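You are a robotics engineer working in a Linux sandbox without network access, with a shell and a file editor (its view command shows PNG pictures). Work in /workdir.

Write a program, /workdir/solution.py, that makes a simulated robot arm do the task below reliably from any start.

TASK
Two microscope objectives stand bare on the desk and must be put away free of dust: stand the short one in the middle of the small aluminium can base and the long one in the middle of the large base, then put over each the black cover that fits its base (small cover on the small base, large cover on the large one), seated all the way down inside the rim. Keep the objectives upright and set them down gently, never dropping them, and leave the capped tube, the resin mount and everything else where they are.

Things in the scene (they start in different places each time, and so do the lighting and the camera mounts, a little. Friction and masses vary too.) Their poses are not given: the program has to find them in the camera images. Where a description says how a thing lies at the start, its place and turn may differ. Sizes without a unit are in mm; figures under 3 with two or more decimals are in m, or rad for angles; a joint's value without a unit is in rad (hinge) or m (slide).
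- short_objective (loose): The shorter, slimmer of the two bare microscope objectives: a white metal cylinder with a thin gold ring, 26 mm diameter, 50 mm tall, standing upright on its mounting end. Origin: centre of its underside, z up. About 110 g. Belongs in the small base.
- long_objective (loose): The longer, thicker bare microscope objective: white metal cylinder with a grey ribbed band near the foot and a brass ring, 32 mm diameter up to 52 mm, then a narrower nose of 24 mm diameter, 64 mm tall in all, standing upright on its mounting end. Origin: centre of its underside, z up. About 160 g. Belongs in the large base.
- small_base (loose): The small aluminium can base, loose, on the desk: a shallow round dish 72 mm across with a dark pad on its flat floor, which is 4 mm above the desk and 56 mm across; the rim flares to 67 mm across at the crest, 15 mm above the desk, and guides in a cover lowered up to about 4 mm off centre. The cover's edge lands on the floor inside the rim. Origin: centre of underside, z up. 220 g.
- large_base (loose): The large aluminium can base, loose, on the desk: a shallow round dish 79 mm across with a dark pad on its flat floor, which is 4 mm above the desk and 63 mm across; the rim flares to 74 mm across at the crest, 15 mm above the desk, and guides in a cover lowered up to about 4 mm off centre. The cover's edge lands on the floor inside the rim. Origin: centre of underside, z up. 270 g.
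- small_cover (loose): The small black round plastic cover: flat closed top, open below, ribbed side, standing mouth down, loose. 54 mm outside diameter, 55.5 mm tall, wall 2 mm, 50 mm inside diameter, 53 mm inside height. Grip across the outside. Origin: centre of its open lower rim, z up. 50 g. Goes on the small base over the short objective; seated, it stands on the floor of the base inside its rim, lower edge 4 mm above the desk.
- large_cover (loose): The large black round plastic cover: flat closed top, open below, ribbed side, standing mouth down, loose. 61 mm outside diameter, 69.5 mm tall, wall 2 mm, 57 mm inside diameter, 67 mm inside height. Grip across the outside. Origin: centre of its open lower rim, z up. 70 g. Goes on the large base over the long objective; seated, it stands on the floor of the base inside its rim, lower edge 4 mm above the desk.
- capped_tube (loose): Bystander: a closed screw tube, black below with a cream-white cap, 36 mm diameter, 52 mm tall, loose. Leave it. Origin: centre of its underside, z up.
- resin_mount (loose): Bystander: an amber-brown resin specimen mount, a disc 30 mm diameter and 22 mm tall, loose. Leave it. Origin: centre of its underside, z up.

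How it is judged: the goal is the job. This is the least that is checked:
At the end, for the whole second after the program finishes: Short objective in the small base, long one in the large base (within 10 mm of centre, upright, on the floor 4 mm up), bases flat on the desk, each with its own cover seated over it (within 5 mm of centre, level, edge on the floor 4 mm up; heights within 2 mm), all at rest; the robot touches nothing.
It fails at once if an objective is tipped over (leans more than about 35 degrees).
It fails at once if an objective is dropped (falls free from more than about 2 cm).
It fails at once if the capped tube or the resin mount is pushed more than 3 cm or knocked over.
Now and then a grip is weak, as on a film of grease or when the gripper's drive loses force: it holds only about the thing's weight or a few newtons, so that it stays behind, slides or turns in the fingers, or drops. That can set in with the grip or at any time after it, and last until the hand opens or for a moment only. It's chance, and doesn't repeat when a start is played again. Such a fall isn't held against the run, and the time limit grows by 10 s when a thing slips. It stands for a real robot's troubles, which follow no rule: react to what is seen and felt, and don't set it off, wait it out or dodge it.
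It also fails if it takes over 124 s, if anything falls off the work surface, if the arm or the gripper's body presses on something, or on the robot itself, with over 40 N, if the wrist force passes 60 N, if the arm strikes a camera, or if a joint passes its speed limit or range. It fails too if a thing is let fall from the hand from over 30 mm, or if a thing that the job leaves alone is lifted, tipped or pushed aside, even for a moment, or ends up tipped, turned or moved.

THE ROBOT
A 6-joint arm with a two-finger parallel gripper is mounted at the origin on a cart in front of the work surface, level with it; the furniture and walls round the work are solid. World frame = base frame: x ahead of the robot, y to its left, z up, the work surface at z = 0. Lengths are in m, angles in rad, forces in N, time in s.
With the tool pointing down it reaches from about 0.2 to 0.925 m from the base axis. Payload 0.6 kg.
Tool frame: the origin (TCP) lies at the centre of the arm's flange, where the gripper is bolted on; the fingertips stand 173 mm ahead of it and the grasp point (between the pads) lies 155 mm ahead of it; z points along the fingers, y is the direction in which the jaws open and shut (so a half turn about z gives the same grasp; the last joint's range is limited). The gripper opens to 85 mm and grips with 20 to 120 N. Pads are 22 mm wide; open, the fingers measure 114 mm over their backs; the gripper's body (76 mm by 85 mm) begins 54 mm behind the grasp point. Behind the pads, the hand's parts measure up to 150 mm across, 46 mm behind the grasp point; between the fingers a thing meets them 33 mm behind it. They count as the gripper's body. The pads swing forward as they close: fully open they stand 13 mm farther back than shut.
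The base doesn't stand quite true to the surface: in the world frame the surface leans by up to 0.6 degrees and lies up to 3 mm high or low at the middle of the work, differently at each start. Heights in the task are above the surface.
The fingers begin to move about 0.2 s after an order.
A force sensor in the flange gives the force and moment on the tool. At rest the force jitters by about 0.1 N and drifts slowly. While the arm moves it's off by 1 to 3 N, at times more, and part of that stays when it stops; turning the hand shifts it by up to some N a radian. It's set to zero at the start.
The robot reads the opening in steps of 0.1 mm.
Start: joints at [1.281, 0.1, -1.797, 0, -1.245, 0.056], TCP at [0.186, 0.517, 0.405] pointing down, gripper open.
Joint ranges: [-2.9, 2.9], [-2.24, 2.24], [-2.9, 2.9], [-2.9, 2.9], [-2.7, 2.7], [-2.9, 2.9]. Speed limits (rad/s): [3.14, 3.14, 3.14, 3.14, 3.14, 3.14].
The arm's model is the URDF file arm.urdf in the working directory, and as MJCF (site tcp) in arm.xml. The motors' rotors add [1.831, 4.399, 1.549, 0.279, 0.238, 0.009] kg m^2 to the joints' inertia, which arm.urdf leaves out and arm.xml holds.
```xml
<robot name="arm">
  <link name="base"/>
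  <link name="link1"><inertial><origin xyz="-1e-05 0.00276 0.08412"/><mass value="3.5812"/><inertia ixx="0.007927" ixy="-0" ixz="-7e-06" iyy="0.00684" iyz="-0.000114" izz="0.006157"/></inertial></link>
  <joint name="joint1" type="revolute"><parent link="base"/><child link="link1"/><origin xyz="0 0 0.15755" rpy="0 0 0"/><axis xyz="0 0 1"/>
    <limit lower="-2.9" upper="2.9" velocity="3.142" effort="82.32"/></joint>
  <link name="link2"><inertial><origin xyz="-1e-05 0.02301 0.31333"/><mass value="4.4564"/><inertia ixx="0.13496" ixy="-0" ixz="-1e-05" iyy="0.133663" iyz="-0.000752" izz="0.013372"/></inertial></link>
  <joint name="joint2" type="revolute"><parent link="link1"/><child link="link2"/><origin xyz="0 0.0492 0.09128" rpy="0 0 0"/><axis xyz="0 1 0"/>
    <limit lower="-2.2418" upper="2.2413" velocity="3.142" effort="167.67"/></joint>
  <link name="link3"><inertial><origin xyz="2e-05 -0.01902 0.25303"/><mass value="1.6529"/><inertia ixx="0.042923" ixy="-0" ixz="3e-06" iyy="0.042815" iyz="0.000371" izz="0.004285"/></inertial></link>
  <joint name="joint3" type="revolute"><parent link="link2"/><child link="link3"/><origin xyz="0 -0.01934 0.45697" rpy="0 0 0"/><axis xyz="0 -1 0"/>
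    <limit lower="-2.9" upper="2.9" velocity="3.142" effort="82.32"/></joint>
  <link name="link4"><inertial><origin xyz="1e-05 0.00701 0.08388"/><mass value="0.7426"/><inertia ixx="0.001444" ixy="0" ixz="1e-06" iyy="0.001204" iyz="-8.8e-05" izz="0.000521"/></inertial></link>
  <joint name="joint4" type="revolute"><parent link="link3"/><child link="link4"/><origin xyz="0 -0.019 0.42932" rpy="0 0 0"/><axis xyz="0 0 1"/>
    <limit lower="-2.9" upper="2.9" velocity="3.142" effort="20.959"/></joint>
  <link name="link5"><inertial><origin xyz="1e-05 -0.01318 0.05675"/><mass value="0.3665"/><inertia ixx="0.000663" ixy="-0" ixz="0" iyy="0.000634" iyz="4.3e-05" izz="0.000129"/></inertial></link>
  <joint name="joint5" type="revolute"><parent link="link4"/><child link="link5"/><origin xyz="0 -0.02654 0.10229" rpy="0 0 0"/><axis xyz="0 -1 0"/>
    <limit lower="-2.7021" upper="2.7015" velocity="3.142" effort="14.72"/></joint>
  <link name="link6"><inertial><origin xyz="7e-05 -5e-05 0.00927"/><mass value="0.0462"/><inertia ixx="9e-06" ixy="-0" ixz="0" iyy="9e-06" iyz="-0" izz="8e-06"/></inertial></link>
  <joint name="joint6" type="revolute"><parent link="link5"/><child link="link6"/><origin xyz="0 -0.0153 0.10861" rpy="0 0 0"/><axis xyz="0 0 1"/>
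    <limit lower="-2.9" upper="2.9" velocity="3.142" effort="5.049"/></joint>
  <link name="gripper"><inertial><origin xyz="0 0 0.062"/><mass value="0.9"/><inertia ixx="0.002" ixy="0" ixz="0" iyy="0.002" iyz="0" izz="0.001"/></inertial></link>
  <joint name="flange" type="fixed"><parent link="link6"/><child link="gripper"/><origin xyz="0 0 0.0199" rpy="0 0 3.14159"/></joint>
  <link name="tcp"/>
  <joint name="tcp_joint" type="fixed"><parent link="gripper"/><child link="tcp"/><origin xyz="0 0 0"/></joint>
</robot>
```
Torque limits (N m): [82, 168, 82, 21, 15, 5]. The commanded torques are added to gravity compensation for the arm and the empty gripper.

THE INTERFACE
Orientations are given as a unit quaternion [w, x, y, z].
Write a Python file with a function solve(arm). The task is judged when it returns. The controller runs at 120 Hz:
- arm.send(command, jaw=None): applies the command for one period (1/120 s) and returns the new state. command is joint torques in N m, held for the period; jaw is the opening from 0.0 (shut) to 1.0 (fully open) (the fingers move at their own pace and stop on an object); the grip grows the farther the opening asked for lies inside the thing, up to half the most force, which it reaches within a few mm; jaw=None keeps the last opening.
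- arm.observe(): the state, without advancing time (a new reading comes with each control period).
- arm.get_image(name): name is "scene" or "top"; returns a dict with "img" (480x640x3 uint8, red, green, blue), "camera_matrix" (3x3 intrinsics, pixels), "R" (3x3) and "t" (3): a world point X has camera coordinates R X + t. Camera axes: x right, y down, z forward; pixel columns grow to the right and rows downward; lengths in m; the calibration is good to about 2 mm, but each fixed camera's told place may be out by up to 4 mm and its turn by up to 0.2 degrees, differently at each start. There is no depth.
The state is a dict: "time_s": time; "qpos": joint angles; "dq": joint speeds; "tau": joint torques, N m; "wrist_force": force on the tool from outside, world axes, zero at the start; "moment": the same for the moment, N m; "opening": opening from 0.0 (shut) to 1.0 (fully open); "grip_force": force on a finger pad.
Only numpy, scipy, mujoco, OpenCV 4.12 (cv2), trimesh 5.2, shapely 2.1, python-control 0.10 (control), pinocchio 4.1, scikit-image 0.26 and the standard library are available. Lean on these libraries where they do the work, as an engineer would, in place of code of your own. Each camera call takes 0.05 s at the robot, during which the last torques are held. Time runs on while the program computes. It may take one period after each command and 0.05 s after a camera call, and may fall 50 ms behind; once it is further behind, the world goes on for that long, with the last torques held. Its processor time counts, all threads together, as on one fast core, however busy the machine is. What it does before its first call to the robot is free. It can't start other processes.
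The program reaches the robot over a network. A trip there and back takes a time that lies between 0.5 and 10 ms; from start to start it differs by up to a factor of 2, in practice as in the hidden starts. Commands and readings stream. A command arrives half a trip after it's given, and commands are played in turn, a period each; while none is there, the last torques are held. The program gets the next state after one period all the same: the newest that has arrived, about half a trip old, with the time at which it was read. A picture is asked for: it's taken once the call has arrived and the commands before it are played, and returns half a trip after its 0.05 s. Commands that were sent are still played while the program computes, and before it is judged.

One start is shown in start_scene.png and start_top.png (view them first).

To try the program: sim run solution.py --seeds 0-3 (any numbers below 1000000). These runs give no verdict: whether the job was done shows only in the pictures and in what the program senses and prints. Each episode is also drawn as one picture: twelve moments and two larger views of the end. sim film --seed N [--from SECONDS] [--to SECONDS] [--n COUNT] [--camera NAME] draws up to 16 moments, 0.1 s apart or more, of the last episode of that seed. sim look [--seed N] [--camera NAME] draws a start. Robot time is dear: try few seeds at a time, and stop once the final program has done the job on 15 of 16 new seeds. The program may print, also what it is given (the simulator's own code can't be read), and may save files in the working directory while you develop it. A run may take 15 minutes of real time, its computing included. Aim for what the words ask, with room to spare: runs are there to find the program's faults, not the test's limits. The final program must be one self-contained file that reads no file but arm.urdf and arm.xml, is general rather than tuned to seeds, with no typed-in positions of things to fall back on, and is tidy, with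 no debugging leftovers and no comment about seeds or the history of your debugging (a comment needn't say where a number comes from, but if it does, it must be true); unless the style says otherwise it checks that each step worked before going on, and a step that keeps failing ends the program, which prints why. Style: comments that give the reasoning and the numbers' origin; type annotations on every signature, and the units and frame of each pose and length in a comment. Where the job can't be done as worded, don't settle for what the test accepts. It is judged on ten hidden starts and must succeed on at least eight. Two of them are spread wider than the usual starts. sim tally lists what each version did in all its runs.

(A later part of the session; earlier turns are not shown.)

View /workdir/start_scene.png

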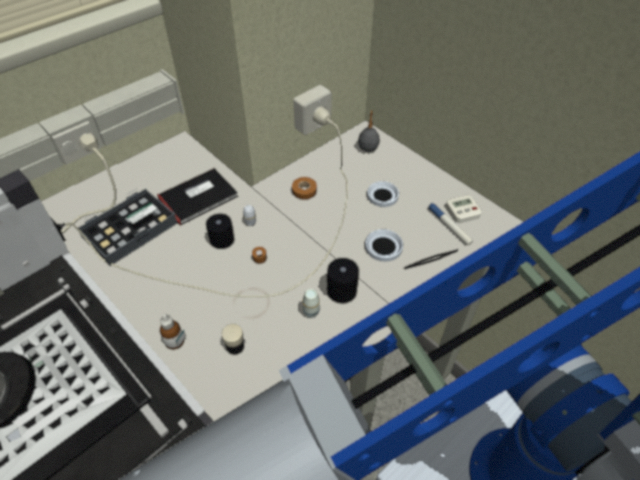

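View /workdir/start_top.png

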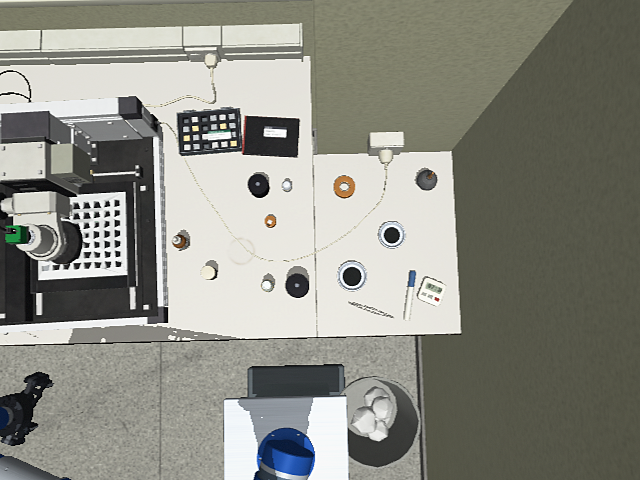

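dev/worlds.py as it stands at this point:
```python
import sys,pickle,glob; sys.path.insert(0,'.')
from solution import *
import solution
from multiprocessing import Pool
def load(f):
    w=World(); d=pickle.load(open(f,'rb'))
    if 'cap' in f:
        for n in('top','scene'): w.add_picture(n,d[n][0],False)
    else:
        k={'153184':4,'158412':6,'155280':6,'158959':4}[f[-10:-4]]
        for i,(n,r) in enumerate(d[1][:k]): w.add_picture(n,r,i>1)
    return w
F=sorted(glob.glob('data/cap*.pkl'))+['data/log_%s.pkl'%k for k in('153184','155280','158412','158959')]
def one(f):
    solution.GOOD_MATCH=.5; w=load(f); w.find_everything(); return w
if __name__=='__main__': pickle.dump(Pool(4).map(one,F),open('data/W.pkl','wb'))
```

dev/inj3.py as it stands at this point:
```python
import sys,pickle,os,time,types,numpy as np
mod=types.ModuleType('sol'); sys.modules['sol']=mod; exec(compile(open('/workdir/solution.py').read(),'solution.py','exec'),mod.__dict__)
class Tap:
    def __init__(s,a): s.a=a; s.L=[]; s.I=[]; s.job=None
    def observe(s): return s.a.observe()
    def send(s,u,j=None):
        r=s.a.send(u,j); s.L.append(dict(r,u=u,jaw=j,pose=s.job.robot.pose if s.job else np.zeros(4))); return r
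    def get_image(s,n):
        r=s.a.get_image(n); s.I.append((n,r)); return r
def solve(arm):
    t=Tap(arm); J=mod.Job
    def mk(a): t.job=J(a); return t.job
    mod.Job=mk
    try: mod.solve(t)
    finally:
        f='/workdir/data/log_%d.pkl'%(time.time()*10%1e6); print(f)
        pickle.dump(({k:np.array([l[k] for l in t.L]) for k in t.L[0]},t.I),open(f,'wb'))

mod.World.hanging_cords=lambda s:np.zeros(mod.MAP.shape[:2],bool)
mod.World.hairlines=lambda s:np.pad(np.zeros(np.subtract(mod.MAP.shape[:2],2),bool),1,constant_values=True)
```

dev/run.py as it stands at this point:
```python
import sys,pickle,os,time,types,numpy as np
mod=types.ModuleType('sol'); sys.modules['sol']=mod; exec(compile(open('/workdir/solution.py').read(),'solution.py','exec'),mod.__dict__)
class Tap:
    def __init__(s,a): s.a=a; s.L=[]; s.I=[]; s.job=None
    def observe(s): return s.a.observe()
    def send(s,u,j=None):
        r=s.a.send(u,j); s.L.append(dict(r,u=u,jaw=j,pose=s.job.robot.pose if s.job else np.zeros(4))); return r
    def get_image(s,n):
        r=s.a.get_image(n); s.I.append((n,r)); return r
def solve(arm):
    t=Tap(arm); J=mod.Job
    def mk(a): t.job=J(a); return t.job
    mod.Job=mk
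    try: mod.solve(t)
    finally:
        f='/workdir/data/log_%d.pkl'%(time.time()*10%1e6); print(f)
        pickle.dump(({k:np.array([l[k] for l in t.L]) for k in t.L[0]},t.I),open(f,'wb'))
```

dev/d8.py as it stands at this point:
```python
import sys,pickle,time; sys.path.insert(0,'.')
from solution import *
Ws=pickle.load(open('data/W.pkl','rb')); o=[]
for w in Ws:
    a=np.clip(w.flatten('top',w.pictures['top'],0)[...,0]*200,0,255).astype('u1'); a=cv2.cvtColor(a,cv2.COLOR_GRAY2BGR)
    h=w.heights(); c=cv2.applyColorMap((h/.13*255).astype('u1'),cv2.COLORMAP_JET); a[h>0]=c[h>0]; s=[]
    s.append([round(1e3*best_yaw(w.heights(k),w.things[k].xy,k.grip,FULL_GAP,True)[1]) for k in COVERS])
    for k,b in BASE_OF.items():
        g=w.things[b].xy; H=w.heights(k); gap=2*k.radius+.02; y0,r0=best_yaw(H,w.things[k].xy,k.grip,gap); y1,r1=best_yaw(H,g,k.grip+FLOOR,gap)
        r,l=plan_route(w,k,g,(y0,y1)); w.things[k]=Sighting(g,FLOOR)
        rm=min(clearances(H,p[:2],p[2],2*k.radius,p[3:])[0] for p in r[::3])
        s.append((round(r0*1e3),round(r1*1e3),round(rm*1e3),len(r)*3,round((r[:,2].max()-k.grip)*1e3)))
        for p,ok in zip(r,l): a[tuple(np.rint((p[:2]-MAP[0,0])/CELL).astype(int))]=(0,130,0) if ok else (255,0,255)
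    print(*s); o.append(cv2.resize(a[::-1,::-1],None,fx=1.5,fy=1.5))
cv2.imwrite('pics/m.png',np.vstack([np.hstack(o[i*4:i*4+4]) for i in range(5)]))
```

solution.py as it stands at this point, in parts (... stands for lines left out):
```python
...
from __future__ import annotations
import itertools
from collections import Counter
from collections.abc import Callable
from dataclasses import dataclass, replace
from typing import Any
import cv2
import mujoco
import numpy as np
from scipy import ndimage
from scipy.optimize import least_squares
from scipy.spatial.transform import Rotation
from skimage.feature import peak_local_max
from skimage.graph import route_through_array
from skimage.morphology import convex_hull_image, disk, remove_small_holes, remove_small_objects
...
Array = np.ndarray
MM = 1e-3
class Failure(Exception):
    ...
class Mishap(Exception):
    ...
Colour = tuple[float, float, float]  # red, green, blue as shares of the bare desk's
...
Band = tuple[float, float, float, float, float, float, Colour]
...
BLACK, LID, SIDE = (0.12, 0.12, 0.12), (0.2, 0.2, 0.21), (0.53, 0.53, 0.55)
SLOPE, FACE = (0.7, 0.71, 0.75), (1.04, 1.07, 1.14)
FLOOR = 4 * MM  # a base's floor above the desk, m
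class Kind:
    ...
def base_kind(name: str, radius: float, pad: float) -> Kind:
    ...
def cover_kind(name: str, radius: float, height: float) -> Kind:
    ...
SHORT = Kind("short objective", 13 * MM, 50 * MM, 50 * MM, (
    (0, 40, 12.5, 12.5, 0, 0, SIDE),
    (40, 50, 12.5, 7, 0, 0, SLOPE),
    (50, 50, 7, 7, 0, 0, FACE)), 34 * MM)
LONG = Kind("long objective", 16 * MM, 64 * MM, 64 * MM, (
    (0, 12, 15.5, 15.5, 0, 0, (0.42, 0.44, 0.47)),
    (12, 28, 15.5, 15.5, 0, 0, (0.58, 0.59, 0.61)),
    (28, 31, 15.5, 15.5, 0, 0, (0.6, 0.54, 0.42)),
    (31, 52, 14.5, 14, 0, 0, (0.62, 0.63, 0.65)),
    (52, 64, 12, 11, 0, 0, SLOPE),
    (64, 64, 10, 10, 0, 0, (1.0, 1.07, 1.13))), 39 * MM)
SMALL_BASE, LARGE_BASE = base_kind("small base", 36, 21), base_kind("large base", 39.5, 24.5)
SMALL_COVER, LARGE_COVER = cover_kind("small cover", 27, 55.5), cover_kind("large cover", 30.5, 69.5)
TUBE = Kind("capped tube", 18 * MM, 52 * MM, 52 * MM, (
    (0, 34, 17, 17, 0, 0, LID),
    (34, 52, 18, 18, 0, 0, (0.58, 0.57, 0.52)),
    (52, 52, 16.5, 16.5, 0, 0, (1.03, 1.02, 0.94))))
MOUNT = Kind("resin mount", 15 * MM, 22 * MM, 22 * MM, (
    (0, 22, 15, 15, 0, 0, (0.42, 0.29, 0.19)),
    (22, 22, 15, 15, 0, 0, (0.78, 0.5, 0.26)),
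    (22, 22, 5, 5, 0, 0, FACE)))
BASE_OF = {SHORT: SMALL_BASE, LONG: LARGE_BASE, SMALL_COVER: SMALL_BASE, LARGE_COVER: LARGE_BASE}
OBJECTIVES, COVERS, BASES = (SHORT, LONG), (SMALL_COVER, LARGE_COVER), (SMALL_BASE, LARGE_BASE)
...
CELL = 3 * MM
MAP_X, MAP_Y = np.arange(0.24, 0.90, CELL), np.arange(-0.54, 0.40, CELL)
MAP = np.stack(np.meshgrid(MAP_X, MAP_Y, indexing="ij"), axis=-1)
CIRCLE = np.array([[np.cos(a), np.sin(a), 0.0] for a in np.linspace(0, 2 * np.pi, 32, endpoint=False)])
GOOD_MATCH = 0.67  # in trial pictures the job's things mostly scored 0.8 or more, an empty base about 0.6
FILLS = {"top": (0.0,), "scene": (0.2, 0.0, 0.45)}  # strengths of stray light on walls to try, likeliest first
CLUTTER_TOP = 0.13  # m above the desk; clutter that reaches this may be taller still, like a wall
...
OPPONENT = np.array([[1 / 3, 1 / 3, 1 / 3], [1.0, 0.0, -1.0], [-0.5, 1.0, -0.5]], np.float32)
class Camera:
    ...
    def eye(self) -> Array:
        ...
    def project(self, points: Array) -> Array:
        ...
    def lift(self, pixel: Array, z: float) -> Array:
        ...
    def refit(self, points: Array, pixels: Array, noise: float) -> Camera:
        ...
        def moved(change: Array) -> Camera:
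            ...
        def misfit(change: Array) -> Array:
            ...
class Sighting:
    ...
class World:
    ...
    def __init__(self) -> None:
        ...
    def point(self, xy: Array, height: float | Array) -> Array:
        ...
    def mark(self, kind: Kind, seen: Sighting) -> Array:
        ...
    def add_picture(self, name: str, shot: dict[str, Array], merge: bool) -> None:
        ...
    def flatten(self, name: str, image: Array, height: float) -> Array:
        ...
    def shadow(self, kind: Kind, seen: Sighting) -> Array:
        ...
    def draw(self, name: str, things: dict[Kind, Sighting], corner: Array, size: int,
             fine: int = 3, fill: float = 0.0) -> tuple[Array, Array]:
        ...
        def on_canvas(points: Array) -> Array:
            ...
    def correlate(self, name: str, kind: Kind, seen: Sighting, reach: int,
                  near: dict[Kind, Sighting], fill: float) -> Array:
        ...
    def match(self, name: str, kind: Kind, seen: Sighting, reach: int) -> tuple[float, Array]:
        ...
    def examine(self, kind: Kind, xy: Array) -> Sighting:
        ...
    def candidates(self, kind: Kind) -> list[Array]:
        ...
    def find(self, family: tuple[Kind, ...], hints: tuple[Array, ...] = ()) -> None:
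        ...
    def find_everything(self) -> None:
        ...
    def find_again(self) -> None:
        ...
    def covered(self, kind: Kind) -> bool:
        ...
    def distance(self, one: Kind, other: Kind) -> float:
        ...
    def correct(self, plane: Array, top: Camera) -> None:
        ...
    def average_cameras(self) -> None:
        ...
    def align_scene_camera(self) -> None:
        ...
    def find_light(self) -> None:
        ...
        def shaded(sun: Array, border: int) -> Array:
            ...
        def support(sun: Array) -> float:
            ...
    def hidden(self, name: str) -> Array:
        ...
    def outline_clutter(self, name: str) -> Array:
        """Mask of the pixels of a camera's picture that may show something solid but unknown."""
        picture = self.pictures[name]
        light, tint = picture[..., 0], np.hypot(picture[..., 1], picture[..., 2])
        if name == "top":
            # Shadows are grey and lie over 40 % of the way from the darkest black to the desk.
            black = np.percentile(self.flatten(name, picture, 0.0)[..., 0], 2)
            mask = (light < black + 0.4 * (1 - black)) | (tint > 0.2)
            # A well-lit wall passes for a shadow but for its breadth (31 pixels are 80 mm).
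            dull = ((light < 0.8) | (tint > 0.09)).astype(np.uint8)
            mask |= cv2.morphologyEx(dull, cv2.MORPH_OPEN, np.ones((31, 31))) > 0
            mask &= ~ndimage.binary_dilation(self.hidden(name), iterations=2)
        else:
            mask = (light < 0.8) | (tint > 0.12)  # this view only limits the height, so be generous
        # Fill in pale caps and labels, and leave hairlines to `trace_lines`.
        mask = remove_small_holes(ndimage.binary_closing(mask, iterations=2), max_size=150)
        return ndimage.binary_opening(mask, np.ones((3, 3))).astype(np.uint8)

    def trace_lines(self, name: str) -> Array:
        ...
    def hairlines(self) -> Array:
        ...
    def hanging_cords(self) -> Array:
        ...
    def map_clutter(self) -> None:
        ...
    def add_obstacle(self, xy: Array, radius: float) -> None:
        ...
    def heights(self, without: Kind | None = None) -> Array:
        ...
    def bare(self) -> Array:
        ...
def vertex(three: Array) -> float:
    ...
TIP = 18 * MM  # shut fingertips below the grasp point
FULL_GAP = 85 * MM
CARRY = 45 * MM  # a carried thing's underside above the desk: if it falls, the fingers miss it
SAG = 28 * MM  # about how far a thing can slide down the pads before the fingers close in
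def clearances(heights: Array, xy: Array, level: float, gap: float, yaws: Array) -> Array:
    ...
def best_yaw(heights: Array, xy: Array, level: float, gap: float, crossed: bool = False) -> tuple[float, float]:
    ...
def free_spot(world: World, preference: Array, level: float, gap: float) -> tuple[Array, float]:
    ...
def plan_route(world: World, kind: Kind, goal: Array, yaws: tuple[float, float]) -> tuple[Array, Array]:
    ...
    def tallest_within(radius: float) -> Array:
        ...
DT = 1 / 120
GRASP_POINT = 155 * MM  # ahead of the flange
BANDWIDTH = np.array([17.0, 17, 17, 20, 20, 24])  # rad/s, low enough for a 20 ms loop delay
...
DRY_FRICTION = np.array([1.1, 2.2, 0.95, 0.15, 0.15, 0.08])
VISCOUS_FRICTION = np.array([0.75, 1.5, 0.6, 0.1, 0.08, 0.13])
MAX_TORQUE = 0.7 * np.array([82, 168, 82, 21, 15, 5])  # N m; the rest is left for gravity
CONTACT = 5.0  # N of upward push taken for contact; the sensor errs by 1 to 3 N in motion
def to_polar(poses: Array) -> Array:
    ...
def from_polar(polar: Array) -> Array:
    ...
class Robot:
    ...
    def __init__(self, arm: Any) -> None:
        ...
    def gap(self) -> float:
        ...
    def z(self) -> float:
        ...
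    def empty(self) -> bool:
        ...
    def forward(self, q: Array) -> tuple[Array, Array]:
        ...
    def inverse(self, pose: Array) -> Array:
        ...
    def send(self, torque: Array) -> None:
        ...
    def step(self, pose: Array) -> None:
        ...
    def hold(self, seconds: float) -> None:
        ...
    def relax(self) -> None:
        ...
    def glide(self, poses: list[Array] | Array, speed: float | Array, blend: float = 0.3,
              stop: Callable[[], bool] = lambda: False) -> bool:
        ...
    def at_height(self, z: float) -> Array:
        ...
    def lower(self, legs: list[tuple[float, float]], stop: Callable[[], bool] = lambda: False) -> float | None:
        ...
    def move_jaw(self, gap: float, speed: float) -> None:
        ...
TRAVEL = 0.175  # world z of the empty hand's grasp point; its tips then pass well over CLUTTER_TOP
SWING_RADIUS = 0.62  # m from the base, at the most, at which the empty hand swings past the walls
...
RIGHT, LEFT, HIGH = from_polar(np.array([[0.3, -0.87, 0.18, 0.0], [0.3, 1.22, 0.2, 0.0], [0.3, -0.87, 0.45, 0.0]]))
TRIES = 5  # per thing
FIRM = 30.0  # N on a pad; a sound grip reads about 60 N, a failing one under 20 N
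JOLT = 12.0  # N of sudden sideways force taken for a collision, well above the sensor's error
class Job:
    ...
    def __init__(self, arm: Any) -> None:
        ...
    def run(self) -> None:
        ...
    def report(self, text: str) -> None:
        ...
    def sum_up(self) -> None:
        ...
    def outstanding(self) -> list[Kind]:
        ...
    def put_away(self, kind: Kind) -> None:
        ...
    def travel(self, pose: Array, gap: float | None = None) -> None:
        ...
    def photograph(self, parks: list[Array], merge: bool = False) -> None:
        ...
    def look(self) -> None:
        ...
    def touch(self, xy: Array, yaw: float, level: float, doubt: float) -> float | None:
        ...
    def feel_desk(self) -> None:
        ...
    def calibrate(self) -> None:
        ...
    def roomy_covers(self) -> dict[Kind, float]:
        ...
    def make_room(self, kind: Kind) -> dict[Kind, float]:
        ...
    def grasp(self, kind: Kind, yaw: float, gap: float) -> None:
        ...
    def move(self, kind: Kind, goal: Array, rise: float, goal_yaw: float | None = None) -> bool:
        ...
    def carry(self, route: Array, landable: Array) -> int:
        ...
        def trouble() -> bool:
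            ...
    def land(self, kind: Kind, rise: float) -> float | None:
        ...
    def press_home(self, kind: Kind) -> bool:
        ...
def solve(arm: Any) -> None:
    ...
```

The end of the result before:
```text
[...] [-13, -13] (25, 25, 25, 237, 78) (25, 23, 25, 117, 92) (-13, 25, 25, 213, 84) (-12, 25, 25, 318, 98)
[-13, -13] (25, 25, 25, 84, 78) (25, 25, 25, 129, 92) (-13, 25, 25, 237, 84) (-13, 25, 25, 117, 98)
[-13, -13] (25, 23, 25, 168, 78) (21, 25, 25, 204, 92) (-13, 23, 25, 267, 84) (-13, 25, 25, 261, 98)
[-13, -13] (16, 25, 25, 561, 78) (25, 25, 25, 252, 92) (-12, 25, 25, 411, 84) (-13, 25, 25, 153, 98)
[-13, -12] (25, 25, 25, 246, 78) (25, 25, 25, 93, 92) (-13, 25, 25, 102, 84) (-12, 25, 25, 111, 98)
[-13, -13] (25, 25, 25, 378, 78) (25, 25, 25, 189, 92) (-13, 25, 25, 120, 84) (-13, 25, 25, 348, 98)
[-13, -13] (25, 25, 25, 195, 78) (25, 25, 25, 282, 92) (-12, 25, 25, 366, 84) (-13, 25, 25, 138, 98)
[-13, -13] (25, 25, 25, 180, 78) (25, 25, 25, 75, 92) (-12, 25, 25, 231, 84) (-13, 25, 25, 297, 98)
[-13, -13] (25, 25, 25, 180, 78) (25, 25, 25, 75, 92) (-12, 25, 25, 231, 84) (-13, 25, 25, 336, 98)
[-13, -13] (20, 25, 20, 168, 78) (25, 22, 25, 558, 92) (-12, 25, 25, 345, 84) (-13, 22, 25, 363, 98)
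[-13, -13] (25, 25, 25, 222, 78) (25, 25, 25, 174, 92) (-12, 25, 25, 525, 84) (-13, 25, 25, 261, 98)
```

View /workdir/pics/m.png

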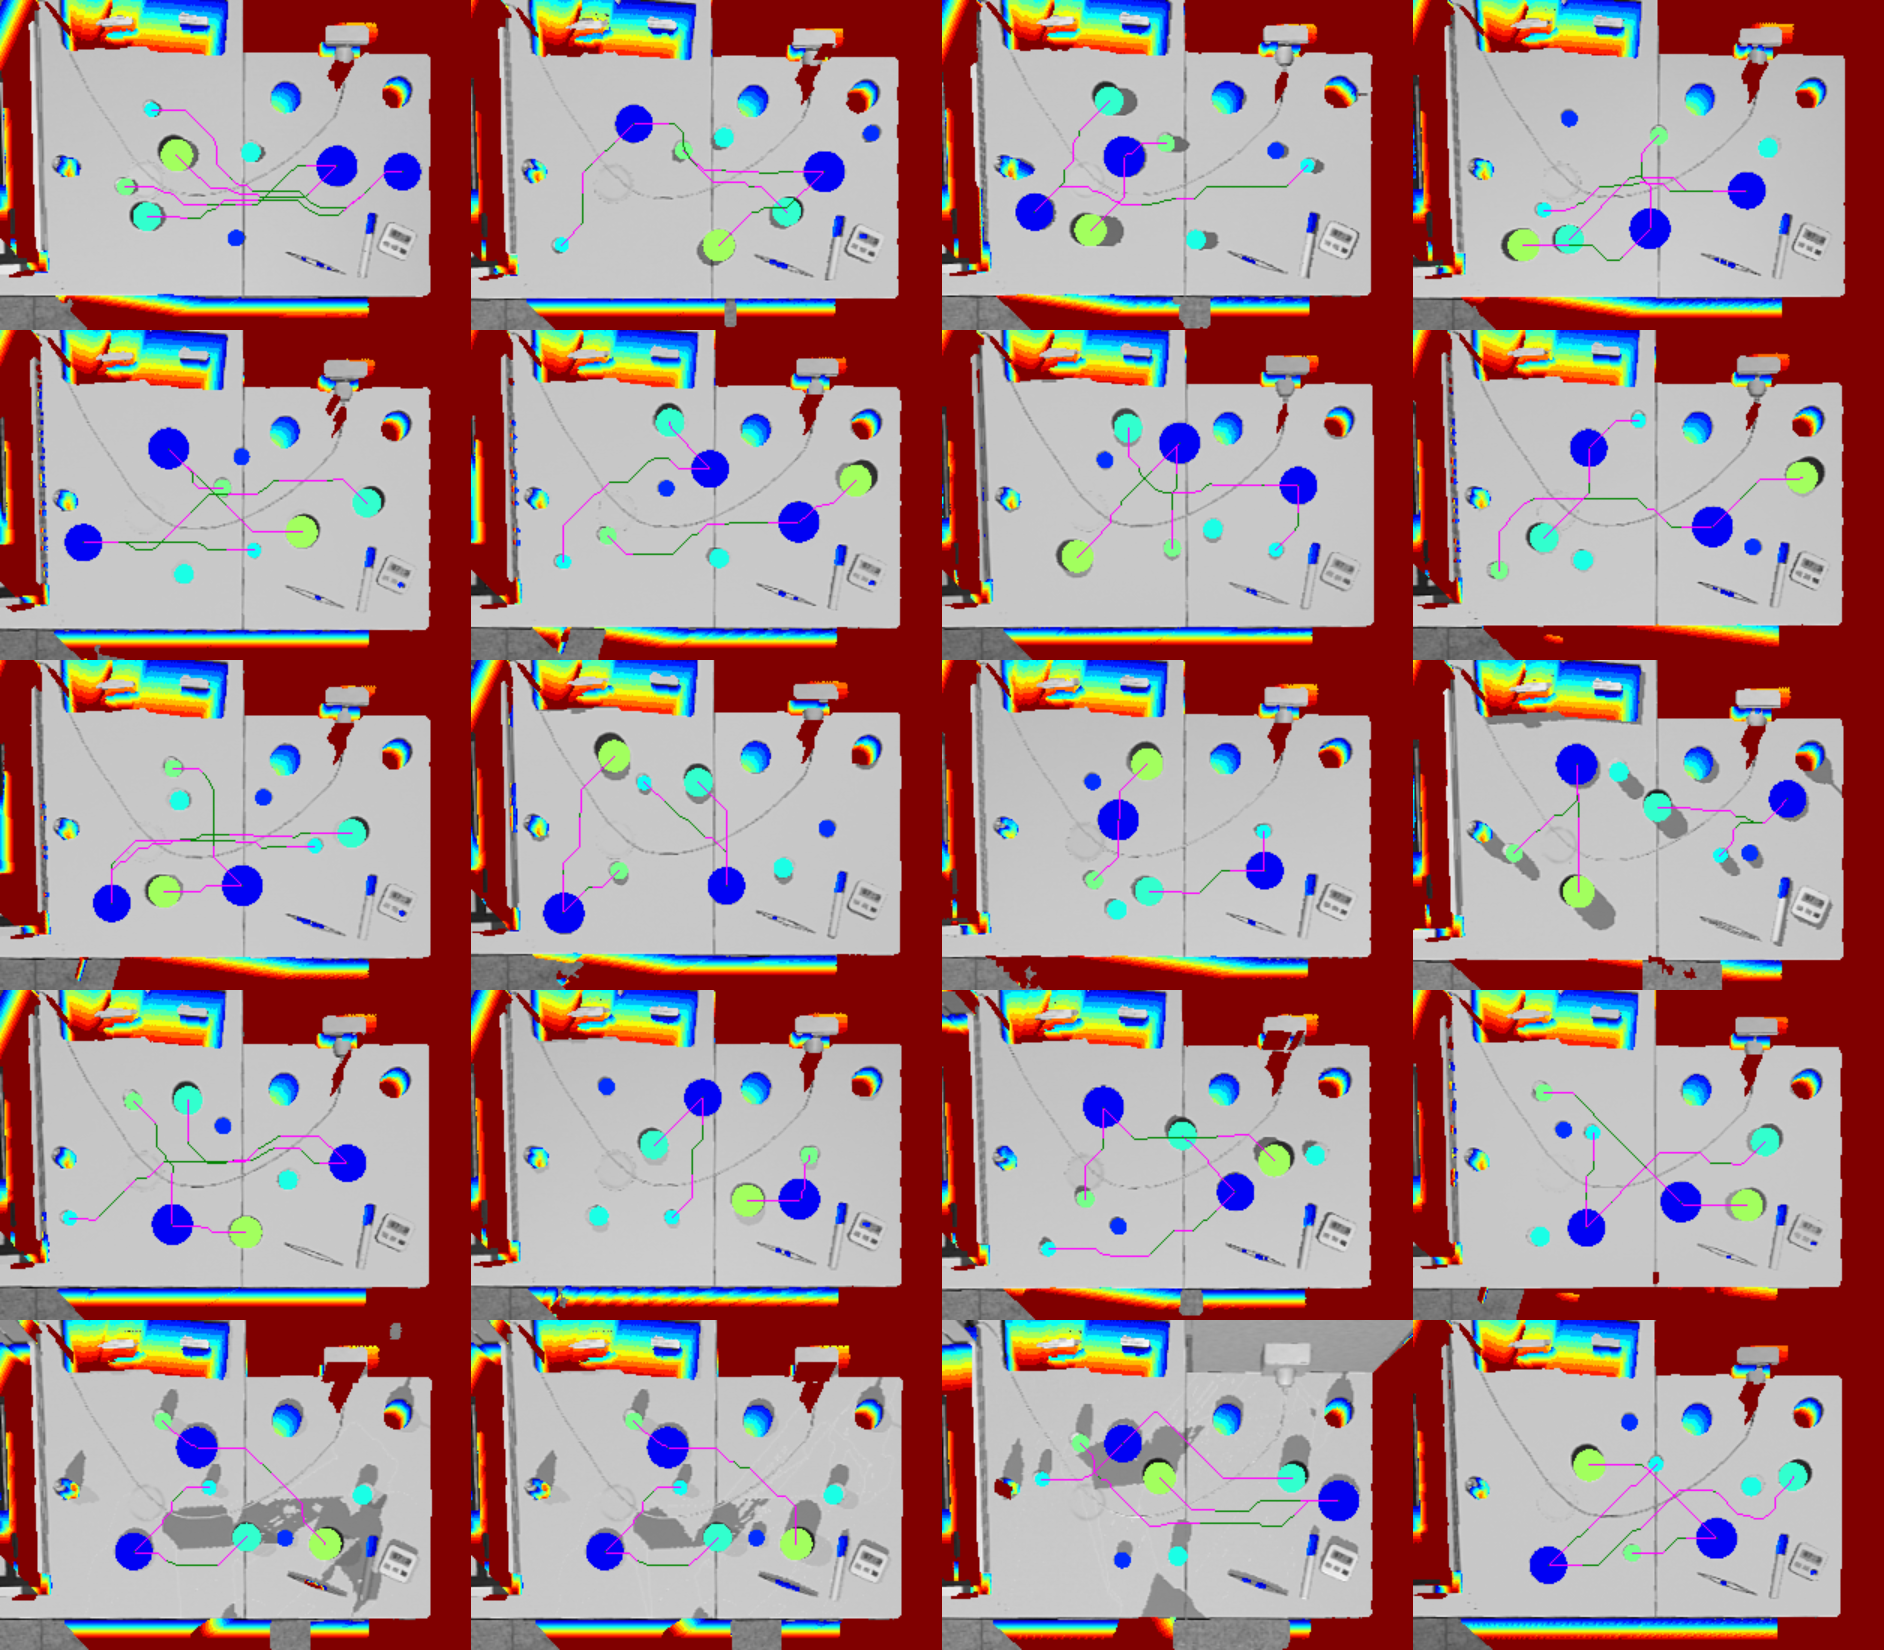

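```bash
cd /workdir; sed -i 's/^for w in Ws:$/for w in Ws:\n    w.things={K:w.things[K] for K in (*COVERS,*BASES,MOUNT,*OBJECTIVES,TUBE)}/' dev/d8.py; python dev/d8.py; cat > dev/d9.py <<'E'
import sys,pickle; sys.path.insert(0,'.')
from solution import *
Ws=pickle.load(open('data/W.pkl','rb'))
for i,w in enumerate(Ws):
    s=''
    for n in('top','scene'):
        f=w.flatten(n,w.pictures[n],0); P=(MAP[...,0]>.81)&(MAP[...,1]<-.1)&(MAP[...,1]>-.22); D=w.bare()&(MAP[...,0]>.33)&(MAP[...,0]<.76)&(abs(MAP[...,1]+.08)<.36)
        t=np.hypot(f[...,1],f[...,2]); s+=' %s pillar %s tint %s | desk light %s tint %.3f'%(n,np.percentile(f[P][:,0],[5,95]).round(2),np.percentile(t[P],[5,95]).round(2),np.percentile(f[D][:,0],[1]).round(2),np.percentile(t[D],99)) 
    print(i,s)
E
python dev/d9.py
```

```text
[15, 25] (25, 12, 18, 552, 66) (25, 25, 15, 429, 45) (25, 12, 25, 516, 112) (25, 25, 25, 342, 96)
[25, 25] (25, 25, 25, 252, 45) (25, 25, 25, 288, 45) (25, 25, 25, 354, 82) (25, 25, 25, 216, 96)
[21, 25] (25, 25, 22, 552, 45) (25, 25, 25, 105, 45) (25, 25, 25, 228, 82) (25, 25, 25, 153, 96)
[7, 12] (15, 25, 25, 411, 45) (25, 25, 25, 192, 45) (25, 25, 25, 363, 82) (25, 25, 25, 261, 96)
[25, 25] (25, 11, 20, 348, 45) (25, 25, 25, 114, 45) (25, 13, 25, 573, 82) (25, 25, 25, 273, 96)
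[-3, 9] (25, 25, 16, 336, 45) (25, 25, 25, 387, 45) (25, 25, 25, 99, 82) (14, 25, 25, 120, 96)
[11, 25] (25, 25, 25, 135, 45) (25, 25, 25, 216, 45) (25, 25, 25, 414, 82) (25, 25, 25, 234, 96)
[25, 6] (25, 25, 25, 105, 46) (25, 25, 25, 516, 45) (25, 25, 25, 186, 82) (8, 25, 25, 186, 96)
[25, 25] (25, 25, 25, 477, 45) (25, 25, 25, 282, 45) (25, 25, 25, 564, 82) (25, 25, 25, 162, 96)
[25, 18] (25, 25, 25, 237, 45) (25, 23, 25, 117, 45) (25, 25, 25, 213, 82) (25, 25, 25, 318, 96)
[19, 21] (25, 25, 25, 84, 45) (25, 25, 25, 129, 45) (25, 25, 25, 237, 82) (25, 25, 25, 117, 96)
[25, 25] (25, 23, 25, 174, 66) (21, 25, 25, 204, 45) (25, 23, 25, 267, 82) (25, 25, 25, 261, 96)
[25, 25] (16, 25, 25, 561, 66) (25, 25, 25, 252, 45) (25, 25, 25, 411, 82) (25, 25, 25, 153, 96)
[25, 25] (25, 25, 25, 246, 45) (25, 25, 25, 96, 45) (25, 25, 25, 102, 82) (25, 25, 25, 111, 96)
[25, 25] (25, 25, 25, 378, 56) (25, 25, 25, 189, 45) (25, 25, 25, 123, 82) (25, 25, 25, 348, 96)
[25, 25] (25, 25, 25, 195, 45) (25, 25, 25, 279, 45) (25, 25, 25, 366, 82) (25, 25, 25, 138, 96)
[25, 6] (25, 25, 25, 156, 45) (25, 25, 25, 75, 45) (25, 25, 25, 231, 82) (25, 25, 25, 306, 96)
[25, 25] (25, 25, 25, 156, 45) (25, 25, 25, 75, 45) (25, 25, 25, 231, 82) (25, 25, 25, 306, 96)
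[25, 25] (20, 25, 20, 168, 66) (25, 22, 25, 564, 61) (25, 25, 23, 345, 82) (25, 22, 25, 363, 96)
[16, 25] (25, 25, 25, 222, 45) (25, 25, 25, 174, 45) (25, 25, 25, 537, 82) (25, 25, 25, 261, 96)
0  top pillar [0.49 0.51] tint [0.06 0.07] | desk light [0.96] tint 0.019 scene pillar [0.57 0.63] tint [0.06 0.07] | desk light [0.52] tint 0.101
1  top pillar [0.42 0.43] tint [0.05 0.06] | desk light [0.98] tint 0.016 scene pillar [0.52 0.54] tint [0.06 0.07] | desk light [0.32] tint 0.031
2  top pillar [0.37 0.39] tint [0.05 0.06] | desk light [0.98] tint 0.018 scene pillar [0.49 0.7 ] tint [0.05 0.09] | desk light [0.5] tint 0.135
3  top pillar [0.42 0.44] tint [0.06 0.07] | desk light [0.95] tint 0.028 scene pillar [0.48 0.51] tint [0.05 0.07] | desk light [0.45] tint 0.465
4  top pillar [0.36 0.38] tint [0.09 0.1 ] | desk light [0.99] tint 0.022 scene pillar [0.45 0.48] tint [0.05 0.07] | desk light [0.29] tint 0.017
5  top pillar [0.32 0.34] tint [0.09 0.1 ] | desk light [0.99] tint 0.033 scene pillar [0.34 0.38] tint [0.05 0.07] | desk light [0.48] tint 0.040
6  top pillar [0.39 0.41] tint [0.06 0.07] | desk light [0.99] tint 0.011 scene pillar [0.47 0.5 ] tint [0.05 0.06] | desk light [0.76] tint 0.040
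7  top pillar [0.32 0.34] tint [0.05 0.06] | desk light [0.98] tint 0.039 scene pillar [0.41 0.43] tint [0.04 0.05] | desk light [0.23] tint 0.575
8  top pillar [0.36 0.38] tint [0.11 0.12] | desk light [0.99] tint 0.036 scene pillar [0.48 0.51] tint [0.06 0.07] | desk light [0.43] tint 0.549
9  top pillar [0.35 0.36] tint [0.07 0.08] | desk light [0.99] tint 0.022 scene pillar [0.41 0.44] tint [0.05 0.06] | desk light [0.71] tint 0.075
10  top pillar [0.48 0.5 ] tint [0.07 0.08] | desk light [0.96] tint 0.026 scene pillar [0.6  0.65] tint [0.06 0.08] | desk light [0.45] tint 0.553
11  top pillar [0.39 0.41] tint [0.04 0.05] | desk light [0.98] tint 0.012 scene pillar [0.55 0.75] tint [0.06 0.09] | desk light [0.37] tint 0.731
12  top pillar [0.34 0.36] tint [0.06 0.07] | desk light [0.98] tint 0.025 scene pillar [0.38 0.46] tint [0.04 0.06] | desk light [0.32] tint 0.054
13  top pillar [0.46 0.48] tint [0.06 0.07] | desk light [0.96] tint 0.024 scene pillar [0.49 0.52] tint [0.06 0.07] | desk light [0.37] tint 0.032
14  top pillar [0.49 0.51] tint [0.07 0.08] | desk light [0.96] tint 0.025 scene pillar [0.54 0.65] tint [0.05 0.07] | desk light [0.51] tint 0.106
15  top pillar [0.38 0.41] tint [0.07 0.08] | desk light [0.99] tint 0.019 scene pillar [0.4  0.43] tint [0.06 0.07] | desk light [0.15] tint 0.624
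16  top pillar [0.64 0.67] tint [0.08 0.09] | desk light [0.99] tint 0.013 scene pillar [0.58 0.72] tint [0.07 0.1 ] | desk light [0.96] tint 0.013
17  top pillar [0.64 0.67] tint [0.08 0.09] | desk light [0.98] tint 0.013 scene pillar [0.58 0.72] tint [0.07 0.1 ] | desk light [0.94] tint 0.014
18  top pillar [0.79 0.82] tint [0.09 0.11] | desk light [0.98] tint 0.017 scene pillar [0.72 1.  ] tint [0.08 0.12] | desk light [0.95] tint 0.024
19  top pillar [0.34 0.36] tint [0.07 0.08] | desk light [0.99] tint 0.013 scene pillar [0.43 0.47] tint [0.05 0.06] | desk light [0.16] tint 0.031
```

```bash
cd /workdir; python - <<'E'
s=open('solution.py').read()
def rep(a,b):
    global s
    assert s.count(a)>=1,a
    s=s.replace(a,b)
rep('''            dull = ((light < 0.8) | (tint > 0.09)).astype(np.uint8)
            mask |= cv2.morphologyEx(dull, cv2.MORPH_OPEN, np.ones((31, 31))) > 0
''','''            mask |= cv2.morphologyEx(not_desk.astype(np.uint8), cv2.MORPH_OPEN, np.ones((31, 31))) > 0
''')
rep("mask = (light < 0.8) | (tint > 0.12)  #","mask = not_desk  #")
rep('''picture[..., 2])
        if name == "top":''','''picture[..., 2])
        not_desk = (light < 0.85) | (tint > 0.06)  # lit desk measured over 0.93 and under 0.04
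        if name == "top":''')
open('solution.py','w').write(s)
E
export OMP_NUM_THREADS=1 OPENBLAS_NUM_THREADS=1; python dev/worlds.py; python dev/d8.py | cut -c1-12 | tr '\n' ' '; awk 'length>120' solution.py
sim run dev/inj3.py --seeds 201 > o1.txt & sim run dev/run.py --seeds 201 >o3.txt & sim run dev/run.py --seeds 205 > o2.txt; wait; cat o1.txt o3.txt o2.txt; rm o?.txt
```

View /workdir/pics/m.png

```text
[15, 25] (25 [25, 25] (25 [21, 25] (25 [7, 12] (15, [25, 25] (25 [-3, 9] (25, [11, 25] (25 [25, 6] (25, [25, 25] (25 [25, 18] (25 [19, 21] (25 [25, 25] (25 [25, 25] (10 [25, 25] (25 [25, 25] (25 [25, 25] (25 [25, 6] (25, [25, 25] (25 [25, 25] (20 [16, 25] (25 seed 201: ran (89.42 s, 3.48 s of it while the program computed)
  peaks (forces smoothed over 0.04 s; joint_speed as a share of its limit): {'wrist_N': 12.57, 'joint_speed': 0.61}
  printed:
    [ 36.5 s] the top camera was out by [[0.2, 1.6], [0.4, 0.9]] mm
    [ 45.3 s] short objective set down +0.2 mm high
    [ 53.2 s] long objective set down +0.4 mm high
    [ 60.2 s] the hand ran into something
    [ 62.9 s] the small cover was put down on the way
    [ 76.6 s] small cover set down +0.6 mm high
    [ 86.3 s] large cover set down +0.6 mm high
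    [ 88.0 s] done; last seen off centre: short objective 0.9 mm, long objective 1.0 mm, small cover 0.4 mm, large cover 0.5 mm
    [ 88.0 s] the capped tube is seen 0.2 mm from its first place
    [ 88.0 s] the resin mount is seen 0.1 mm from its first place
    /workdir/data/log_164296.pkl
seed 201 drawn, picture: /workdir/pics/film_48_201.png
1 run
seed 201: ran (79.13 s, 3.36 s of it while the program computed)
  peaks (forces smoothed over 0.04 s; joint_speed as a share of its limit): {'wrist_N': 8.24, 'joint_speed': 0.61}
  printed:
    [ 36.4 s] the top camera was out by [[0.2, 1.4], [0.7, 1.0]] mm
    [ 45.3 s] short objective set down +0.3 mm high
    [ 53.1 s] long objective set down +0.4 mm high
    [ 66.3 s] small cover set down +0.6 mm high
    [ 76.0 s] large cover set down +0.6 mm high
    [ 77.7 s] done; last seen off centre: short objective 0.7 mm, long objective 0.9 mm, small cover 0.7 mm, large cover 0.5 mm
    [ 77.7 s] the capped tube is seen 0.2 mm from its first place
    [ 77.7 s] the resin mount is seen 0.0 mm from its first place
    /workdir/data/log_164213.pkl
seed 201 drawn, picture: /workdir/pics/film_47_201.png
1 run
seed 205: stopped at 124.01 s: out of time (124.01 s, 3.5 s of it while the program computed)
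  peaks (forces smoothed over 0.04 s; joint_speed as a share of its limit): {'wrist_N': 7.89, 'joint_speed': 0.61}
  printed:
    [ 40.7 s] the top camera was out by [[-1.0, 2.2], [-1.3, 2.1]] mm
    [ 49.4 s] short objective set down without firm contact
    [ 60.0 s] long objective set down +6.7 mm high
    [ 76.0 s] small cover set down without firm contact
    [ 85.8 s] large cover set down +2.8 mm high
    [ 95.6 s] the small cover isn't seated
    [102.8 s] small cover set down without firm contact
    [106.9 s] large cover pressed: its top is -3.3 mm high
    [106.9 s] the large cover isn't seated
    [115.4 s] large cover set down -1.7 mm high
    /workdir/data/log_164626.pkl
seed 205 drawn, picture: /workdir/pics/film_49_205.png
1 run
```

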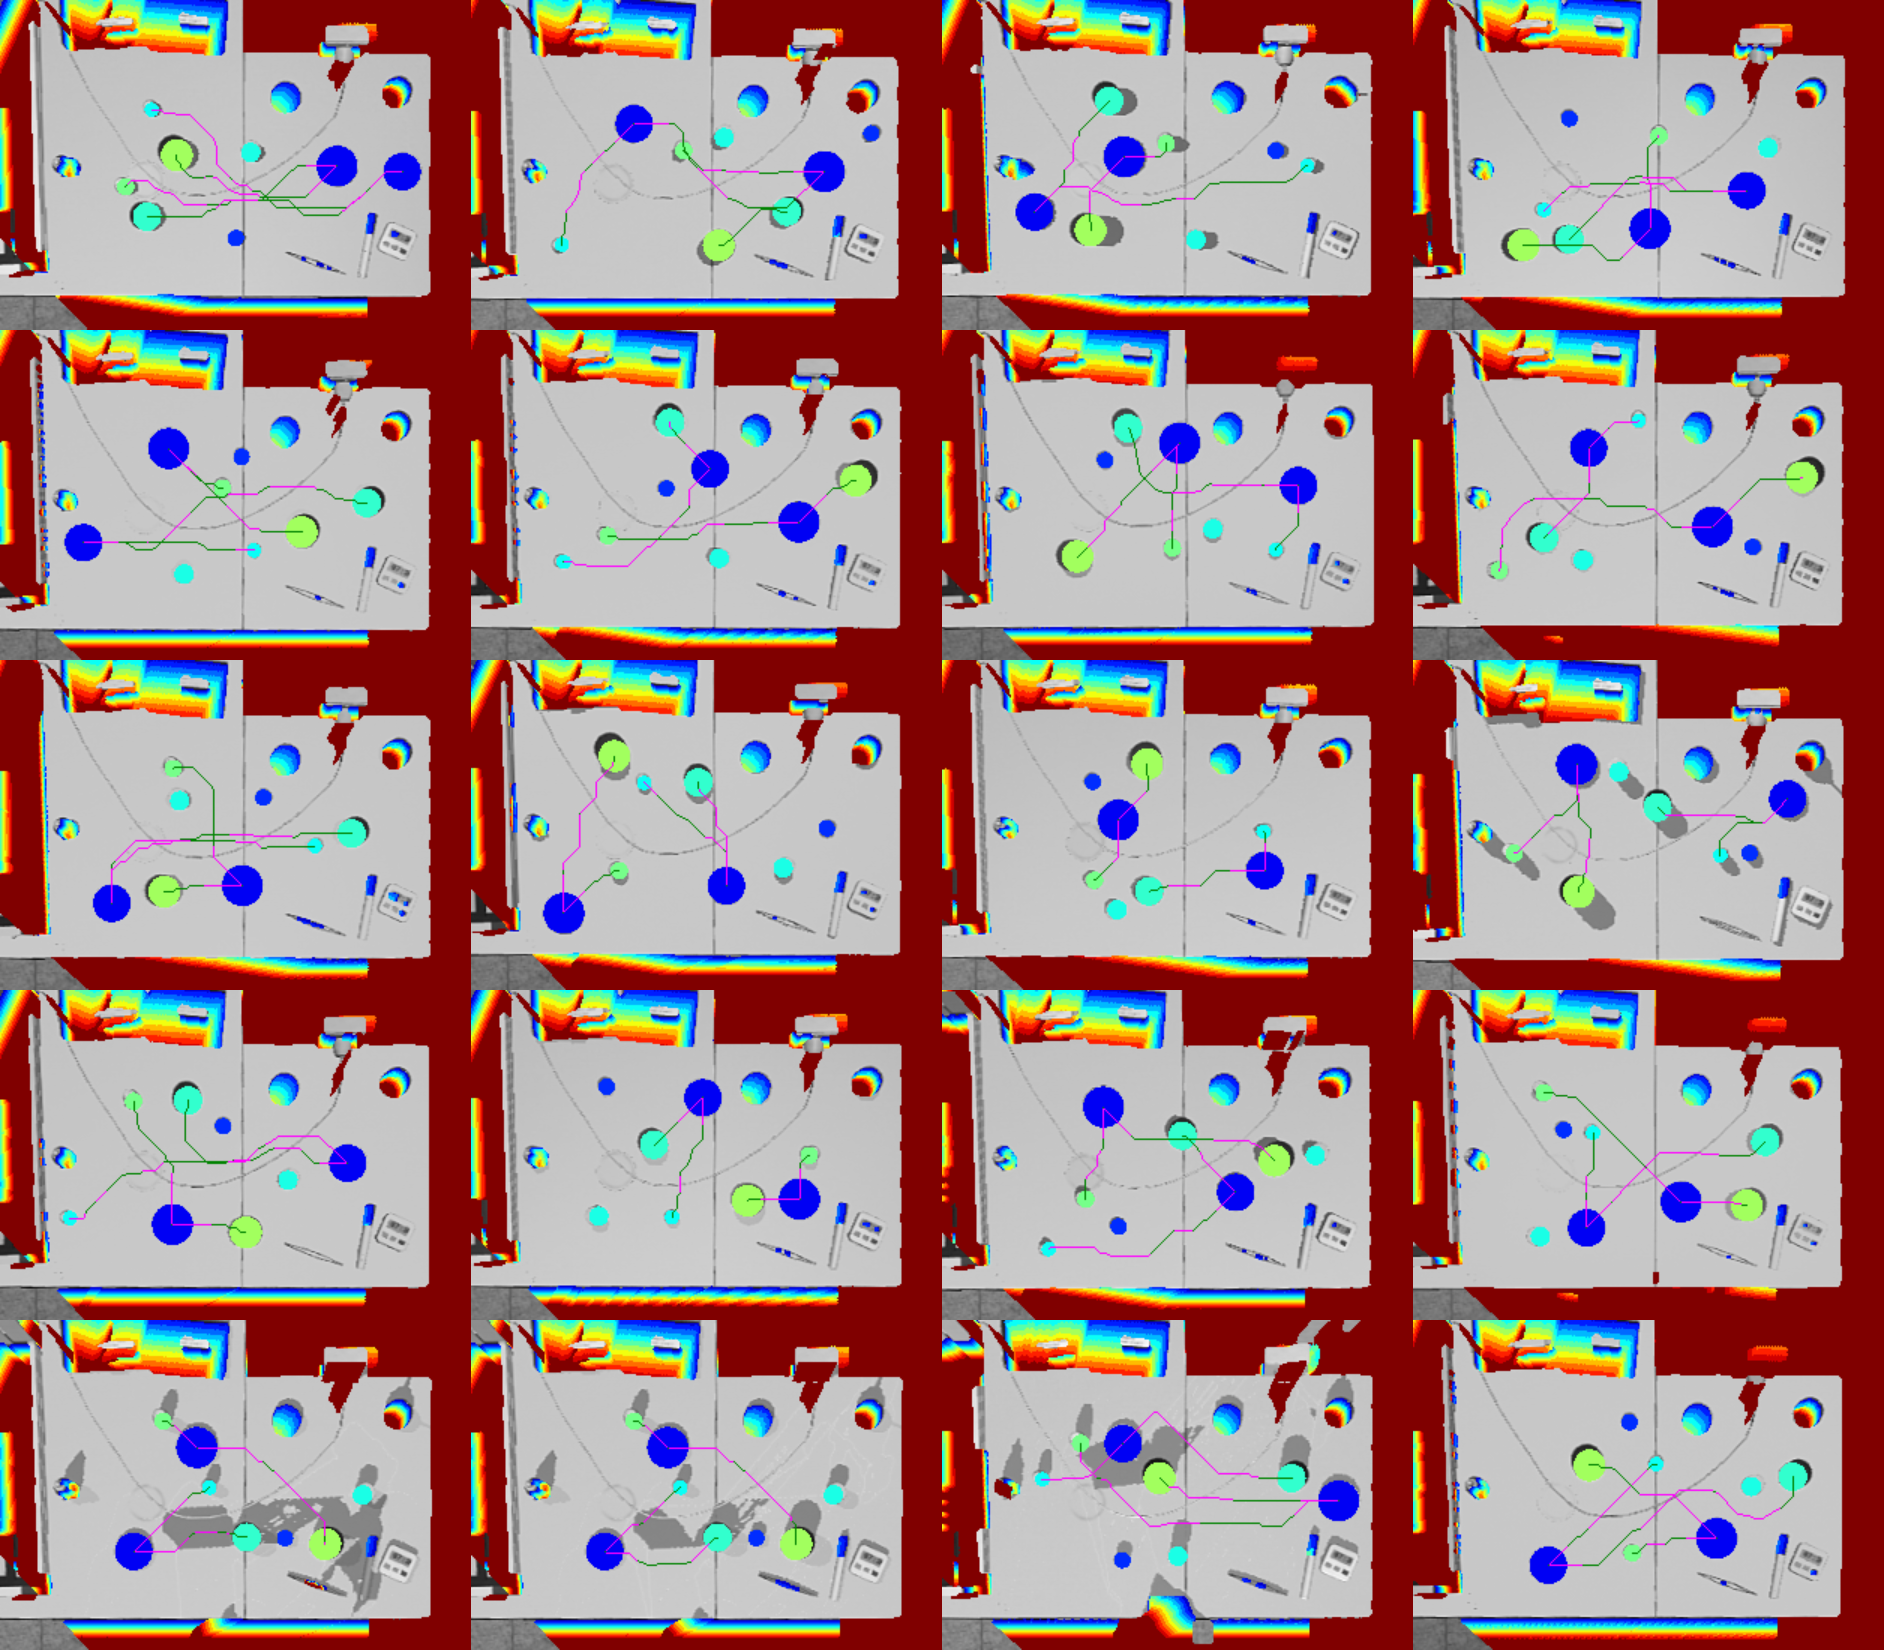

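```bash
cd /workdir; cat > dev/d10.py <<'E'
import sys,pickle; sys.path.insert(0,'.')
from solution import *
L,I=pickle.load(open('data/log_164626.pkl','rb')); w=World()
for i,(n,r) in enumerate(I[:6]): w.add_picture(n,r,i>1)
w.find_everything(); t=L['time_s']; P=L['pose'][t<22]
from scipy.signal import find_peaks
a=np.clip(w.flatten('top',w.pictures['top'],0)@np.linalg.inv(OPPONENT).T*200,0,255).astype('u1')[...,::-1].copy(); a[w.hairlines()]=(0,160,0); a[w.bare()]//=2
for i in find_peaks(-P[:,2],height=-.04,distance=150)[0]: print(P[i].round(4)); cv2.circle(a,tuple(np.rint((P[i,:2]-MAP[0,0])/CELL).astype(int)[::-1].tolist()),4,(0,0,255))
cv2.imwrite('pics/m.png',cv2.resize(a[::-1,::-1],None,fx=3,fy=3,interpolation=0))
E
python dev/d10.py
```

View /workdir/pics/m.png

```text
[ 0.504  -0.3     0.0178 -1.5841]
[ 0.564  -0.156   0.0239 -1.6661]
[ 0.516   0.168   0.0186 -0.3834]
```

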